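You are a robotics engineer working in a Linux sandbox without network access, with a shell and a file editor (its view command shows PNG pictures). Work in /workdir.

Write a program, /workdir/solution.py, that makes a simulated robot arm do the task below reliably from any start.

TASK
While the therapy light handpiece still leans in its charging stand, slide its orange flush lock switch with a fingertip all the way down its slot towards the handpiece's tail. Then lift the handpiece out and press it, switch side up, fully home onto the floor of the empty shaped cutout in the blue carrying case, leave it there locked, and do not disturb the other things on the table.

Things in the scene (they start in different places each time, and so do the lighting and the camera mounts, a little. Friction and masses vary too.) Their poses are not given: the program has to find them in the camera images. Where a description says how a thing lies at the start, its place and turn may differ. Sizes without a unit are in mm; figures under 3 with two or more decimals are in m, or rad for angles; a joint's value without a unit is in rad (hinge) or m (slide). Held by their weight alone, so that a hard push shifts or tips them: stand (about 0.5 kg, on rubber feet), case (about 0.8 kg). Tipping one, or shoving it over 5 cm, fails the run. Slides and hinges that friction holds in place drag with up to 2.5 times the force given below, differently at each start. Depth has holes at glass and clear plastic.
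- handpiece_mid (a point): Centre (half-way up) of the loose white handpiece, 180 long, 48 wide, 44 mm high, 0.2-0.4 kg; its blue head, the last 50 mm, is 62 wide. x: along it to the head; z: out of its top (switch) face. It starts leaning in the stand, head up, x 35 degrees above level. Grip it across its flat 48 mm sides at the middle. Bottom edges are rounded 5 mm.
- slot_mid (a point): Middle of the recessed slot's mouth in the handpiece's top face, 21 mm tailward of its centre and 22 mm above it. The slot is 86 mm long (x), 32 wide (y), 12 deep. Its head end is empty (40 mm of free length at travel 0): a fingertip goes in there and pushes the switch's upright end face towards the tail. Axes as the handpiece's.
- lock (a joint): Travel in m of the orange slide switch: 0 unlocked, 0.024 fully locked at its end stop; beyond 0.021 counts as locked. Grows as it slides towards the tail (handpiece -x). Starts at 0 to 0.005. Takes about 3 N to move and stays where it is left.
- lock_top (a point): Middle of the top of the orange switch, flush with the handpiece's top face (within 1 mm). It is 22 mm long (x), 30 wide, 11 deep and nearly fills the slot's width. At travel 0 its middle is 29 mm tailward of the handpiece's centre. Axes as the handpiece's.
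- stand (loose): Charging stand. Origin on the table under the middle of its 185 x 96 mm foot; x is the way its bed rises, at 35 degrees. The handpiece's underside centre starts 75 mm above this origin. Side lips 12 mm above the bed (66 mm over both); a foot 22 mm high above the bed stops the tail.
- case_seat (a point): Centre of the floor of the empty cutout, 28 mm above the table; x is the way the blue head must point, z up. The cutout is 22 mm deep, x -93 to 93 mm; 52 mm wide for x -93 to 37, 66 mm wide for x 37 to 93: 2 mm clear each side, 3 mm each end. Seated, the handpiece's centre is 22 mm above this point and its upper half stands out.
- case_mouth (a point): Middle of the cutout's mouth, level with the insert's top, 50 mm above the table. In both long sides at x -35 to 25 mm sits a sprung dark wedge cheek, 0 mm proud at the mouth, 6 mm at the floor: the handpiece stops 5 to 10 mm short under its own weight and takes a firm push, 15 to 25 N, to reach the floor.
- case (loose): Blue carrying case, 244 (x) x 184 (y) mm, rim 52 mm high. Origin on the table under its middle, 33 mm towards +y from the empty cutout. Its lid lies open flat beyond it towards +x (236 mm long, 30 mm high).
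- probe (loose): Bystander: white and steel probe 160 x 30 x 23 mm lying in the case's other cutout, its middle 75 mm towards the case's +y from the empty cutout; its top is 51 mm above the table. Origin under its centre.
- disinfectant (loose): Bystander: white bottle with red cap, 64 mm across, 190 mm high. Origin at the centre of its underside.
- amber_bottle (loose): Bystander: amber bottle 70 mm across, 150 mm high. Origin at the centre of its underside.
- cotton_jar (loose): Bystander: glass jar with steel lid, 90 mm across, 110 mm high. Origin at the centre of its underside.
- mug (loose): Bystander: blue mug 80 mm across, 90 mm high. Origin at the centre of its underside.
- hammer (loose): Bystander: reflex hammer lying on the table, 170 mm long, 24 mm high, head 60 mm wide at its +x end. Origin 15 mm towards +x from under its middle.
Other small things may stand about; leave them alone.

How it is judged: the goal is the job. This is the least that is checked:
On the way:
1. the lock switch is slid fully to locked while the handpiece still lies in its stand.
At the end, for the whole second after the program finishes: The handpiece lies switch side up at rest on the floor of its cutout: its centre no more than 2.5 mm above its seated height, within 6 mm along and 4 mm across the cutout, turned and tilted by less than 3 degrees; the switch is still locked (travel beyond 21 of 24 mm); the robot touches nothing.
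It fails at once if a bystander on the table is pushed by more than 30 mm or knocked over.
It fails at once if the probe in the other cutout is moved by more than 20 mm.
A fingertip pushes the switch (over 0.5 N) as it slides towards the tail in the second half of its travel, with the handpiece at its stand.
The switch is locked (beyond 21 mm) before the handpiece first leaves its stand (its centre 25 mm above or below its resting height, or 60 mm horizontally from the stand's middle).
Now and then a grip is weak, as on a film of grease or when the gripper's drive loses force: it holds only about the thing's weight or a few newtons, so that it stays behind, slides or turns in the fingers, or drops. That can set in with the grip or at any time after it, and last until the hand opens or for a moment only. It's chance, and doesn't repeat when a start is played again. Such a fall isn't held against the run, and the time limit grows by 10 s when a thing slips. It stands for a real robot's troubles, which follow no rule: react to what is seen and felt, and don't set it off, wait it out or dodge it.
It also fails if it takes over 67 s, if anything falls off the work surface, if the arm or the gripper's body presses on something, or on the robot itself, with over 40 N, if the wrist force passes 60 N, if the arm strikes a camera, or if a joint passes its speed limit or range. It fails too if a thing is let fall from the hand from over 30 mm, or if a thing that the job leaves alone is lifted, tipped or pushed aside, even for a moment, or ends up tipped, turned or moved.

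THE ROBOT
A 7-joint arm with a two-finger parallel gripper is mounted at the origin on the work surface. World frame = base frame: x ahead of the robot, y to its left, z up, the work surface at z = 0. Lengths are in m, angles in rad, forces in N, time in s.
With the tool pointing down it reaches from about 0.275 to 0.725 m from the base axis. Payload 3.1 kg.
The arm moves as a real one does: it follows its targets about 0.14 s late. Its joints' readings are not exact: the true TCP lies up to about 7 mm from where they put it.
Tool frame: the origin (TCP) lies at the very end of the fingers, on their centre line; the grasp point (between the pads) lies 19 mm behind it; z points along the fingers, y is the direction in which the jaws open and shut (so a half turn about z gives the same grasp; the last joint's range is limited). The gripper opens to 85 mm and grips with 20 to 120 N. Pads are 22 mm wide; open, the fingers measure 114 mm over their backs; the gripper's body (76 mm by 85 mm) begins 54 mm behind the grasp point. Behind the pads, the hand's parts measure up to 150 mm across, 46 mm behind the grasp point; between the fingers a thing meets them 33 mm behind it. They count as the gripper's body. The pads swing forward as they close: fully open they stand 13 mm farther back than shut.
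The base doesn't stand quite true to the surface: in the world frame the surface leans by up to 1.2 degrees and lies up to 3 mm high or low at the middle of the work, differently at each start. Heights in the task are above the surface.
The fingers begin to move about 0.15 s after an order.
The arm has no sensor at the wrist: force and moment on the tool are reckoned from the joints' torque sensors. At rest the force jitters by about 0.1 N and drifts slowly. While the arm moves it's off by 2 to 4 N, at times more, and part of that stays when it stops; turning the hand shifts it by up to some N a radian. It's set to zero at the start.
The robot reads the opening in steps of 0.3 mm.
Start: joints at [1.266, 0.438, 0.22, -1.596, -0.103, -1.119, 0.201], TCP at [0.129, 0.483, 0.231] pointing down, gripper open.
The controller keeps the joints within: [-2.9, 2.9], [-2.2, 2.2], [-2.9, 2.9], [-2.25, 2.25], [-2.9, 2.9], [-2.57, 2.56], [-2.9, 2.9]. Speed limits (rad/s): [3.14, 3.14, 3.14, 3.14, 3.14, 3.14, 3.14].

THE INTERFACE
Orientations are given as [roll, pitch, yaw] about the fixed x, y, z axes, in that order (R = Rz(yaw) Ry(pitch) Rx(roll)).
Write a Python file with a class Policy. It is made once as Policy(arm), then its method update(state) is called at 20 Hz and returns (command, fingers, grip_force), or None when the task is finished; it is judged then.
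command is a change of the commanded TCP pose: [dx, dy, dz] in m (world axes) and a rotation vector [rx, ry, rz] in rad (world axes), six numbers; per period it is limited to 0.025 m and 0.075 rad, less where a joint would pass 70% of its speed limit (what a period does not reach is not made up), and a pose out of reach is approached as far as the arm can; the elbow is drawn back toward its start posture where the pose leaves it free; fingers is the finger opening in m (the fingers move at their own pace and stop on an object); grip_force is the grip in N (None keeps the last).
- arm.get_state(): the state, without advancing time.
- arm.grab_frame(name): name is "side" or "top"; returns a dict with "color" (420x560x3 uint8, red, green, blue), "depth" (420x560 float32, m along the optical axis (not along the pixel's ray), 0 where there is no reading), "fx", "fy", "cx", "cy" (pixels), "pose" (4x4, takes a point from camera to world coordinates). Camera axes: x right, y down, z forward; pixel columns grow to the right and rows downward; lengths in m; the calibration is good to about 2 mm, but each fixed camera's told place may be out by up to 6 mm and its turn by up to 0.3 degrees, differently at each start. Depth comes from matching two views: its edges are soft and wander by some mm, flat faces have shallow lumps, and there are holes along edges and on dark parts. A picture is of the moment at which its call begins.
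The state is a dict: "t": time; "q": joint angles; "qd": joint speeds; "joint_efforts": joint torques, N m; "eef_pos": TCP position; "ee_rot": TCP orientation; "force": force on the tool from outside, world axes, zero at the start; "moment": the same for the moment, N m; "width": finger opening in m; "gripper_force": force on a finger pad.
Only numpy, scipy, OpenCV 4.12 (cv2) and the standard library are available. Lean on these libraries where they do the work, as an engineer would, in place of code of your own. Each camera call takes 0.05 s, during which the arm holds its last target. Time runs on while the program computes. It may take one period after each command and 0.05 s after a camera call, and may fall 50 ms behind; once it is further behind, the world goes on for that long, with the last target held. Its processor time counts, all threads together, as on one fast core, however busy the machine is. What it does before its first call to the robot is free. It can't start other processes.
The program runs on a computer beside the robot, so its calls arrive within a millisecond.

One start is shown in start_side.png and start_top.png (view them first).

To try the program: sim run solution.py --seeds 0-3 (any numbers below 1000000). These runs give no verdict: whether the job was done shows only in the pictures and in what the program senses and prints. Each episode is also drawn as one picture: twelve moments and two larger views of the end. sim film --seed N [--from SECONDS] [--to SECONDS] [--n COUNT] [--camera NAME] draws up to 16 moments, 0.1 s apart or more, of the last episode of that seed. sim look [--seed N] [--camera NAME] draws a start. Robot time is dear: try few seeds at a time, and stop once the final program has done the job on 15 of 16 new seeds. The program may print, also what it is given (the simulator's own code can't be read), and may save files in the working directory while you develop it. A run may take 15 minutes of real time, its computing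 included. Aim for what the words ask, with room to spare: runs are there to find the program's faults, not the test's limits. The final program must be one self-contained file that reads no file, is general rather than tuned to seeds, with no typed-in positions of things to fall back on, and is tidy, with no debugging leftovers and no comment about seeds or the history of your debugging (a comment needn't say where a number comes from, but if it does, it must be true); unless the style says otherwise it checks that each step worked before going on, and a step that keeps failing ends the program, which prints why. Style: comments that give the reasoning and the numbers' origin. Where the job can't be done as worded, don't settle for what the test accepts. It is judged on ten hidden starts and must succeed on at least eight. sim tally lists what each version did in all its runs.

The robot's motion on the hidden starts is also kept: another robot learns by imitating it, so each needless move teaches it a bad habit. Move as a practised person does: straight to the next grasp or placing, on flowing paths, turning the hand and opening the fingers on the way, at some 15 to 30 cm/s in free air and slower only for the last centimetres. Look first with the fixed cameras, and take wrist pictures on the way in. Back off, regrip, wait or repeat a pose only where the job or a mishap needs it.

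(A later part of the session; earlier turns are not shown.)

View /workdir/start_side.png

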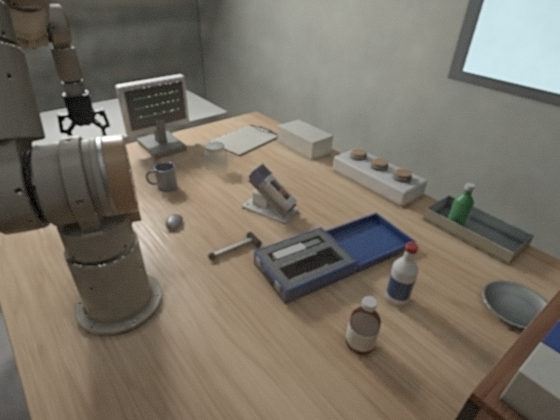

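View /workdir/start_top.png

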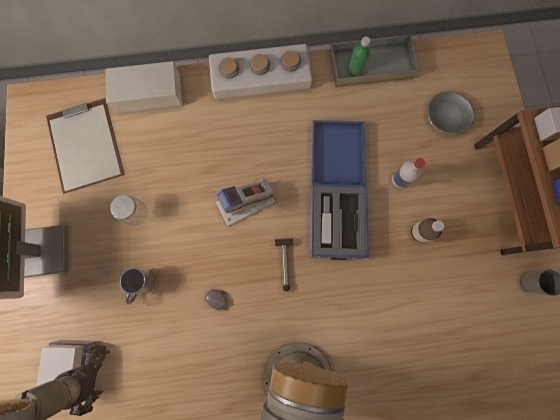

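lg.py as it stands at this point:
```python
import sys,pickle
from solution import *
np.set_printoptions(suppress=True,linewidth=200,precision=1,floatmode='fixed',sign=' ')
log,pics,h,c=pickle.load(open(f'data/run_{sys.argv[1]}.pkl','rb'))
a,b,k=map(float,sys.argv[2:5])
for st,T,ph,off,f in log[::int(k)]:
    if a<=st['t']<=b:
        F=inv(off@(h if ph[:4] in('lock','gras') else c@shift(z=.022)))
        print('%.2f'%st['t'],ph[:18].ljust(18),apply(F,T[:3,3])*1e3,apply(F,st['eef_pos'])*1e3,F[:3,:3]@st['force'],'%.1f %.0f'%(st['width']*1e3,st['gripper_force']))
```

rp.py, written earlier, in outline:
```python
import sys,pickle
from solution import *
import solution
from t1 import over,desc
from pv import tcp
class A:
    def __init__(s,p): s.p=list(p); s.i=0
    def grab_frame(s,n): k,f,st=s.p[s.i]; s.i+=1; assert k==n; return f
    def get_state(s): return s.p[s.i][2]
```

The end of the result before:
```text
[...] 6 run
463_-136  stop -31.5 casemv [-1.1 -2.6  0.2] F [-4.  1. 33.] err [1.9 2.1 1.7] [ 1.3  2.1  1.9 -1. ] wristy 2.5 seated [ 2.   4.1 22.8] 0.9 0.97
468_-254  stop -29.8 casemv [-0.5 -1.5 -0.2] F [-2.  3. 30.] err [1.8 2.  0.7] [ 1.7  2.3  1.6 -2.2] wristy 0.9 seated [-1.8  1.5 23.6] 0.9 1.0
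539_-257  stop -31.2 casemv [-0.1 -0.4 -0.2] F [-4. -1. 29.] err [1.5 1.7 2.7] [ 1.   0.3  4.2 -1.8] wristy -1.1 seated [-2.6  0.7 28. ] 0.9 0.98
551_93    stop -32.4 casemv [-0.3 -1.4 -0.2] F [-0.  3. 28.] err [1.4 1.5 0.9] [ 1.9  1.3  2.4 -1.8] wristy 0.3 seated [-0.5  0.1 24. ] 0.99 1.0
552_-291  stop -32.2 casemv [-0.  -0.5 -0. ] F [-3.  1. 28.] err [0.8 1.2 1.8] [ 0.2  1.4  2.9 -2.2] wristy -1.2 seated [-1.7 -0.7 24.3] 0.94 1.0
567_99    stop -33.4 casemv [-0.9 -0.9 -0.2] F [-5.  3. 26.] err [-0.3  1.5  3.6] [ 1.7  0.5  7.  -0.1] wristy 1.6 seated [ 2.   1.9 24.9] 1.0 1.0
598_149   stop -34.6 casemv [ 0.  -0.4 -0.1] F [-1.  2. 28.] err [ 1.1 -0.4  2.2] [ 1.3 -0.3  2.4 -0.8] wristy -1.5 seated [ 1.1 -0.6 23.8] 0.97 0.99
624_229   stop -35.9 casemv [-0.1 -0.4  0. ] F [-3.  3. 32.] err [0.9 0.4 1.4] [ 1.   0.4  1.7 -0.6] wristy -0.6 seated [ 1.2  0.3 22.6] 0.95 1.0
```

```bash
cd /workdir; python3 lg.py 567_99 12.1 13.5 1; echo; python3 lg.py 539_-257 13 14.9 2; cat > pe.py <<'E'
from rp import *
import glob
ims=[]
for f in sorted(glob.glob('data/run_*')+glob.glob('old/run_*')):
    log,pics,h,c=pickle.load(open(f,'rb')); a=A(pics); S=Scene(a)
    P=[l for l in log if l[2]=='insert/press']; e=P[-1][0]
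    k=max(i for i,p in enumerate(pics) if p[2]['t']<e['t']); a.i=k
    v=S.look('side',S.seat); v2=S.look('side',S.seat)
    T0=raised(S.seat,.075); fr=freedoms(np.eye(3),[T0[:3,1]])
    T1=fit(HANDPIECE,T0,[v],freedoms(np.eye(3))); T2=fit(HANDPIECE,T1,[v],fr); Ts=fit(HANDPIECE,raised(S.seat,.022),[v2],fr)
    st=solution.STAGES; solution.STAGES=[(g,0) for g,r in st]; T3=fit(HANDPIECE,T1,[v],fr); T4=fit(HANDPIECE,raised(S.seat,.022),[v2],freedoms([UP],[T0[:3,1]])); solution.STAGES=st
    print(f[-12:-4],'pitch',desc(inv(S.seat)@T2)[4],'depthonly',desc(inv(S.seat)@T3)[4],'seated',desc(inv(S.seat)@Ts)[[2,4]],desc(inv(S.seat)@T4)[[2,4]],'proud %.1f'%(standing_proud(S.seat,v2)*1e3))
    if f[-12:-4] in('n_567_99','539_-257'): ims+=[over(v,[],T1[:3,3],36,6),over(v,[(HANDPIECE,T2)],T1[:3,3],36,6),over(v2,[],Ts[:3,3],36,6),over(v2,[(HANDPIECE,raised(S.seat,.022))],Ts[:3,3],36,6)]
cv2.imwrite('a.png',np.vstack([np.hstack(ims[i:i+4]) for i in range(0,len(ims),4)][:4]))
E
python3 pe.py
```

View /workdir/a.png

```text
12.13 insert/press       [-2.6  5.3 15.5] [-1.0  7.2 18.2] [ 2.3 -2.5 -0.0] 46.5 72
12.18 insert/press       [-2.6  5.3 14.5] [-1.4  7.2 17.2] [ 2.4 -2.1  0.7] 46.5 72
12.23 insert/press       [-2.6  5.3 13.7] [-1.6  7.0 16.2] [ 2.6 -2.0  1.6] 46.5 72
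12.28 insert/press       [-2.6  5.3 12.8] [-1.6  6.8 15.3] [ 2.5 -1.8  1.7] 46.5 72
12.33 insert/press       [-2.6  5.3 12.0] [-1.7  6.6 14.3] [ 2.8 -1.8  1.7] 46.5 72
12.38 insert/press       [-2.6  5.3 11.1] [-1.8  6.4 13.4] [ 2.3 -1.5  1.3] 46.5 72
12.43 insert/press       [-2.6  5.3 10.1] [-1.9  6.1 12.5] [ 1.4 -1.4  1.3] 46.5 72
12.48 insert/press       [-2.6  5.3  9.2] [-2.0  6.0 11.7] [ 1.6 -0.9  1.0] 46.5 72
12.53 insert/press       [-2.6  5.3  8.3] [-2.0  5.8 10.8] [ 1.7 -1.9  1.2] 46.5 72
12.58 insert/press       [-2.6  5.3  7.5] [-2.0  5.7 10.0] [ 1.5 -1.1  5.3] 46.5 73
12.63 insert/press       [-2.6  5.3  6.8] [-2.0  5.7  9.3] [ 1.1 -1.1  7.1] 46.5 73
12.68 insert/press       [-2.6  5.3  6.1] [-1.9  5.8  8.5] [ 0.6 -1.1  8.0] 46.5 73
12.73 insert/press       [-2.6  5.3  5.5] [-1.9  5.7  7.6] [ 0.3 -0.6  8.8] 46.5 73
12.78 insert/press       [-2.6  5.3  4.9] [-1.8  5.7  6.9] [ 0.6 -0.9  9.6] 46.5 73
12.83 insert/press       [-2.6  5.3  4.2] [-1.8  5.7  6.3] [ 1.0 -0.8 10.0] 46.5 73
12.88 insert/press       [-2.6  5.3  3.7] [-1.8  5.7  5.7] [ 0.7 -0.6 10.6] 46.5 73
12.93 insert/press       [-2.6  5.3  3.1] [-1.7  5.7  5.1] [ 0.7 -0.5 11.9] 46.5 73
12.98 insert/press       [-2.6  5.3  2.6] [-1.7  5.6  4.6] [ 0.5 -0.1 12.8] 46.5 74
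13.03 insert/press       [-2.6  5.3  2.1] [-1.7  5.6  4.0] [ 0.9 -0.4 13.8] 46.5 74
13.08 insert/press       [-2.6  5.3  1.7] [-1.7  5.6  3.5] [ 0.1 -0.3 14.0] 46.5 74
13.13 insert/press       [-2.6  5.3  1.3] [-1.8  5.6  3.1] [-0.6  0.2 17.0] 46.5 74
13.18 insert/press       [-2.7  5.3  1.0] [-1.9  5.5  2.8] [-1.3  1.1 20.2] 46.5 74
13.23 insert/press       [-2.9  5.4  0.8] [-1.9  5.5  2.6] [-2.3  1.2 22.2] 46.5 75
13.28 insert/press       [-3.1  5.6  0.5] [-2.0  5.4  2.3] [-2.8  1.8 23.5] 46.5 75
13.33 finish/let_go      [-2.0  5.4  3.1] [-2.0  5.4  2.1] [-2.8  2.3 27.6] 46.5 75
13.38 finish/let_go/move [-1.9  5.4  3.3] [-2.1  5.4  1.9] [-2.9  2.6 30.2] 46.5 76
13.43 finish/let_go/move [-1.9  5.4  4.2] [-2.1  5.4  1.7] [-3.0  2.0 28.2] 46.5 75
13.48 finish/let_go/move [-1.8  5.4  6.3] [-2.1  5.5  1.6] [-3.5  1.5 31.5] 46.5 76

13.06 insert/press       [-1.3 -0.1 10.2] [-1.6 -0.7 13.1] [ 0.3 -0.5 -0.5] 46.5 72
13.16 insert/press       [-1.3 -0.1  8.2] [-1.6 -0.9 11.1] [-0.6 -1.6  0.1] 46.5 72
13.26 insert/press       [-1.3 -0.1  6.2] [-1.4 -1.2  9.2] [-1.1 -2.9  0.3] 46.5 72
13.36 insert/press       [-1.4 -0.2  4.5] [-1.1 -1.1  7.6] [-3.9 -2.4  7.1] 46.5 73
13.46 insert/press       [-1.9 -0.3  3.2] [-0.9 -1.0  6.1] [-5.1 -2.7 10.4] 46.5 74
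13.56 insert/press       [-2.4 -0.5  2.2] [-0.9 -1.0  4.8] [-4.6 -2.9 13.4] 46.5 74
13.66 insert/press       [-2.9 -0.6  1.2] [-0.9 -1.0  3.8] [-4.3 -2.4 14.9] 46.5 74
13.76 insert/press       [-3.3 -0.7  0.4] [-0.9 -1.0  3.1] [-3.7 -2.3 15.7] 46.5 74
13.86 insert/press       [-3.6 -0.8 -0.4] [-1.0 -1.0  2.4] [-3.2 -2.2 16.9] 46.5 74
13.96 insert/press       [-3.6 -0.8 -1.2] [-1.0 -1.1  1.7] [-2.4 -1.8 17.7] 46.5 74
14.06 insert/press       [-3.7 -0.8 -1.8] [-1.0 -1.1  1.1] [-2.3 -2.2 18.8] 46.5 75
14.16 insert/press       [-3.7 -0.8 -2.4] [-1.0 -1.1  0.5] [-2.2 -2.4 19.9] 46.5 75
14.26 insert/press       [-3.8 -0.9 -2.9] [-1.0 -1.1 -0.1] [-2.2 -2.6 21.3] 46.5 75
14.36 insert/press       [-3.9 -0.9 -3.4] [-1.0 -1.1 -0.6] [-2.0 -2.7 22.0] 46.5 75
14.46 insert/press       [-3.9 -0.9 -3.9] [-1.0 -1.1 -1.0] [-2.0 -2.6 22.6] 46.5 75
14.56 insert/press       [-4.0 -0.9 -4.4] [-0.9 -1.1 -1.4] [-2.1 -2.5 24.0] 46.5 75
14.66 insert/press       [-4.0 -1.0 -4.9] [-0.8 -1.1 -1.6] [-2.4 -2.0 27.5] 46.5 76
14.76 finish/let_go/move [-0.8 -1.1 -0.6] [-0.8 -1.1 -1.8] [-4.0 -1.8 31.2] 46.5 76
14.86 finish/let_go/move [-0.8 -1.1  2.4] [-0.8 -1.1 -1.8] [-7.1 -0.2 34.6] 46.5 76
463_-136 pitch -0.6 depthonly -1.3 seated [22.8 -0.2] [21.4 -0.7] proud -0.2
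468_-254 pitch -1.9 depthonly -1.3 seated [24.6 -1.7] [21.9  0.5] proud -1.2
539_-257 pitch -1.5 depthonly -2.1 seated [28.7 -4.6] [23.9 -0.7] proud 2.2
n_551_93 pitch -1.6 depthonly -1.3 seated [24.2 -0.4] [24.2 -0.6] proud 1.3
552_-291 pitch -1.9 depthonly 0.1 seated [25.  -1.9] [24.1 -1.3] proud 0.2
n_567_99 pitch -3.3 depthonly -0.7 seated [24.6  0.6] [23.9  1.5] proud 2.5
_598_149 pitch -0.6 depthonly -0.7 seated [24.1 -1.3] [23.2 -1.1] proud -1.5
_624_229 pitch -0.3 depthonly -0.7 seated [22.7 -0.3] [22.5 -0.5] proud 0.1
_500_-58 pitch -2.7 depthonly -1.3 seated [30.2 -5.6] [21.2 -0.4] proud -1.4
_529_145 pitch -4.2 depthonly -2.1 seated [23.7  0.9] [23.3  1.2] proud 1.3
n_52_-21 pitch -1.7 depthonly -2.9 seated [27.9 -2.8] [21.2 -2.3] proud 0.1
536_-156 pitch -1.7 depthonly -2.0 seated [26.8 -1.2] [22.1 -1.5] proud -2.0
_544_158 pitch -0.9 depthonly -2.8 seated [22.5 -0.1] [22.5  0.5] proud 1.0
un_55_13 pitch -1.7 depthonly -0.8 seated [22.6 -0.1] [22.4 -0.9] proud -0.1
n_58_-26 pitch -1.4 depthonly -1.4 seated [23.7  1.8] [21.7 -1. ] proud -0.9
590_-154 pitch -0.5 depthonly -1.8 seated [26.   1.9] [21.6 -0.4] proud 0.2
_598_149 pitch -0.5 depthonly -0.9 seated [24.  -0.4] [22.9 -0.2] proud 0.0
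un_60_13 pitch -1.0 depthonly -0.5 seated [21.9 -0.9] [21.6 -1.6] proud -1.1
un_60_15 pitch -0.4 depthonly -1.2 seated [23.4 -0.6] [21.5 -1.4] proud -1.6
620_-119 pitch -0.4 depthonly -1.6 seated [24.7  0.9] [22.2 -0.8] proud -0.8
_624_229 pitch -0.4 depthonly 0.1 seated [23.1 -0.3] [22.9 -0.8] proud 1.2
un_69_13 pitch -3.0 depthonly -1.4 seated [22.9 -1. ] [23.1 -0.8] proud 0.4
```

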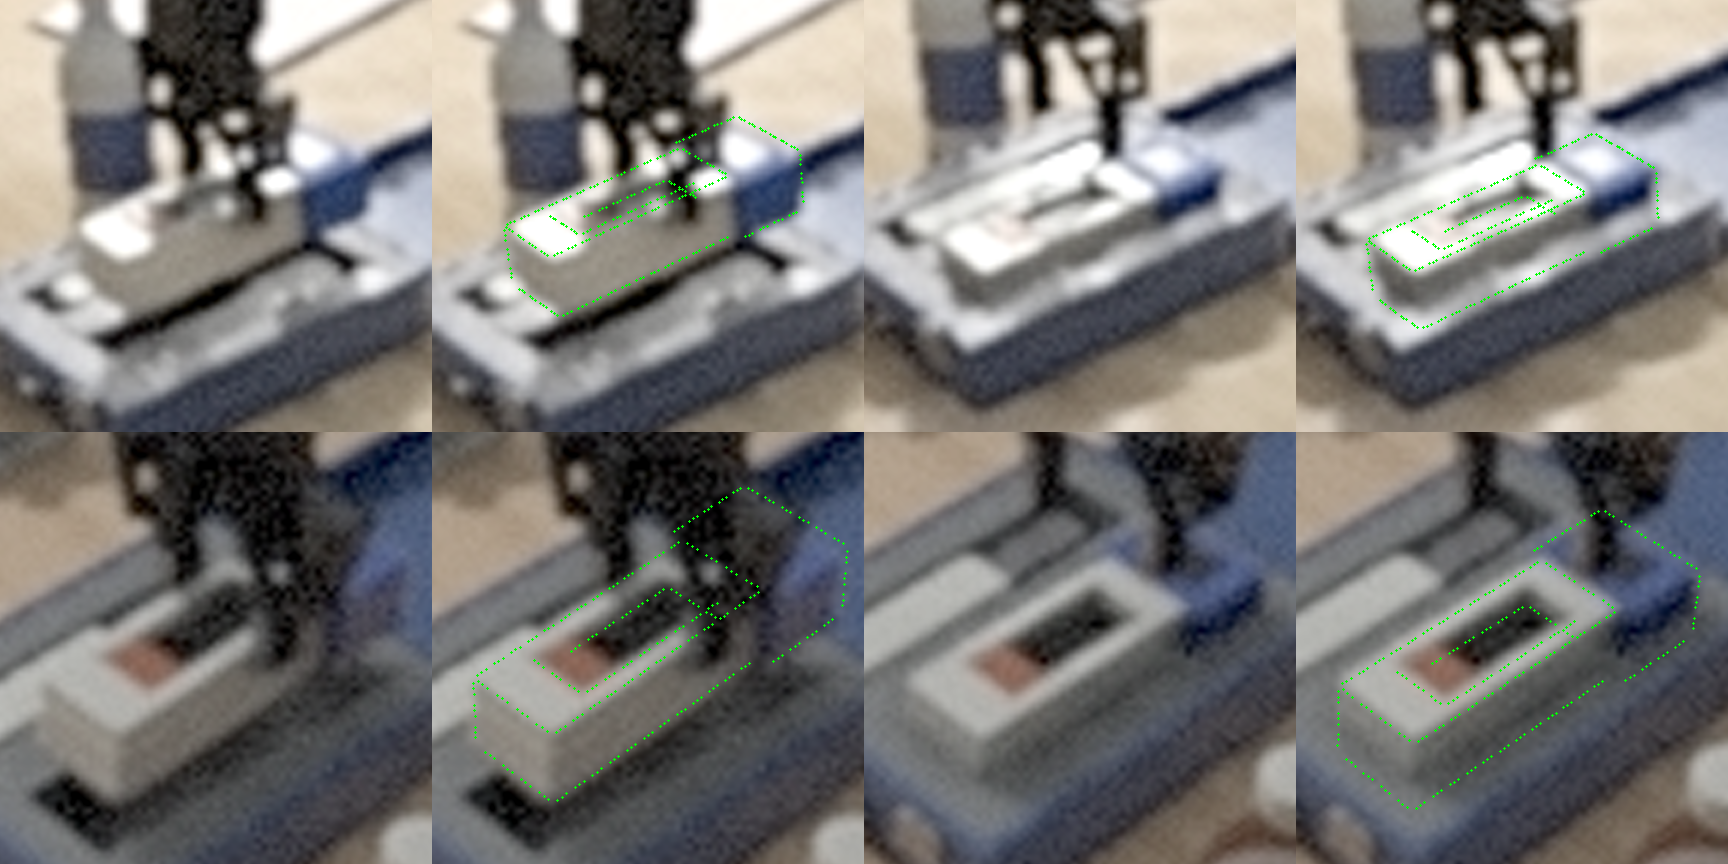

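```bash
cd /workdir; cat > mo.py <<'E'
from rp import *
import glob
for f in sorted(glob.glob('data/run_*'))+sys.argv[1:]:
    log,pics,h,c=pickle.load(open(f,'rb'))
    I=[i for i,l in enumerate(log) if l[2]=='insert/press']
    if not I: continue
    L=[log[i][0] for i in [I[0]]+list(range(I[-1]-18,I[-1]+5,2))]
    print(f[-12:-4],'F',np.array([(l['force']-L[0]['force'])[2] for l in L[1:]]).round(0),'z',np.array([(l['eef_pos']-L[-1]['eef_pos'])[2]*1e3 for l in L[1:]]).round(1),'\n    My',np.array([(l['moment']-L[0]['moment'])@c[:3,1] for l in L[1:]]))
E
python3 mo.py old/run_529_145.pkl old/run_58_-26.pkl old/run_69_13.pkl
```

```text
463_-136 F [24. 26. 26. 27. 28. 29. 30. 31. 32. 32. 39. 44.] z [3.8 3.4 3.  2.5 2.1 1.7 1.3 1.  0.6 0.2 0.  0. ] 
    My [1.01 1.03 1.07 1.2  1.27 1.26 1.22 1.25 1.24 1.19 1.59 2.12]
468_-254 F [14. 17. 18. 19. 20. 21. 23. 24. 27. 30. 32. 34.] z [6.4 5.3 4.4 3.5 2.8 2.1 1.5 1.  0.7 0.4 0.1 0. ] 
    My [0.31 0.24 0.22 0.25 0.26 0.24 0.27 0.33 0.5  0.65 0.82 1.29]
539_-257 F [17. 18. 19. 20. 21. 22. 23. 24. 25. 29. 32. 36.] z [4.8 4.1 3.5 2.8 2.2 1.7 1.2 0.7 0.4 0.1 0.  0. ] 
    My [0.84 0.72 0.63 0.61 0.68 0.76 0.76 0.78 0.86 1.07 1.35 1.94]
n_551_93 F [18. 20. 20. 21. 22. 23. 24. 24. 25. 26. 33. 36.] z [4.9 4.2 3.6 3.1 2.6 2.1 1.6 1.1 0.6 0.2 0.  0. ] 
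    My [0.31 0.32 0.46 0.47 0.44 0.45 0.35 0.38 0.4  0.44 0.65 0.68]
552_-291 F [12. 15. 17. 20. 22. 23. 24. 25. 26. 29. 32. 34.] z [7.3 5.9 4.7 3.7 2.9 2.3 1.7 1.2 0.8 0.4 0.1 0. ] 
    My [0.36 0.38 0.43 0.45 0.41 0.36 0.36 0.39 0.44 0.62 0.8  1.22]
n_567_99 F [ 3.  3.  7. 10. 11. 12. 14. 16. 22. 25. 32. 33.] z [11.8 10.1  8.4  6.9  5.3  4.1  3.   1.9  1.2  0.7  0.3  0. ] 
    My [-0.17 -0.29 -0.19 -0.23 -0.29 -0.17 -0.11  0.05  0.1   0.2   0.14  0.07]
_598_149 F [16. 18. 20. 21. 22. 23. 24. 26. 27. 28. 34. 39.] z [5.7 4.8 4.  3.3 2.7 2.2 1.7 1.2 0.8 0.3 0.  0. ] 
    My [0.05 0.13 0.25 0.29 0.34 0.43 0.46 0.47 0.48 0.5  0.73 1.19]
_624_229 F [21. 22. 23. 24. 24. 25. 26. 27. 29. 29. 29. 39.] z [4.  3.5 3.  2.6 2.2 1.8 1.4 1.  0.7 0.3 0.1 0. ] 
    My [0.65 0.63 0.62 0.63 0.64 0.69 0.7  0.7  0.69 0.7  0.85 0.84]
_529_145 F [ 1.  7.  9. 11. 12. 13. 15. 20. 24. 27. 33. 36.] z [9.2 7.7 6.1 4.8 3.7 2.8 1.9 1.4 1.  0.6 0.2 0. ] 
    My [-0.29 -0.21 -0.13 -0.06 -0.08 -0.01  0.11  0.21  0.28  0.27  0.26  0.21]
n_58_-26 F [-6.  0.  4.  7.  9. 11. 13. 15. 18. 23. 31. 40.] z [11.5  8.7  6.8  5.4  4.   2.9  1.9  1.1  0.4  0.1  0.1  0. ] 
    My [-0.38  0.    0.31  0.52  0.69  0.91  1.1   1.24  1.34  1.78  2.26  2.98]
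un_69_13 F [10. 13. 15. 17. 19. 21. 22. 23. 27. 31. 35. 35.] z [ 7.1  5.7  4.4  3.3  2.4  1.6  0.9  0.3  0.   0.  -0.   0. ] 
    My [0.56 0.79 0.91 0.94 1.05 1.2  1.26 1.26 1.45 1.66 1.71 1.38]
```

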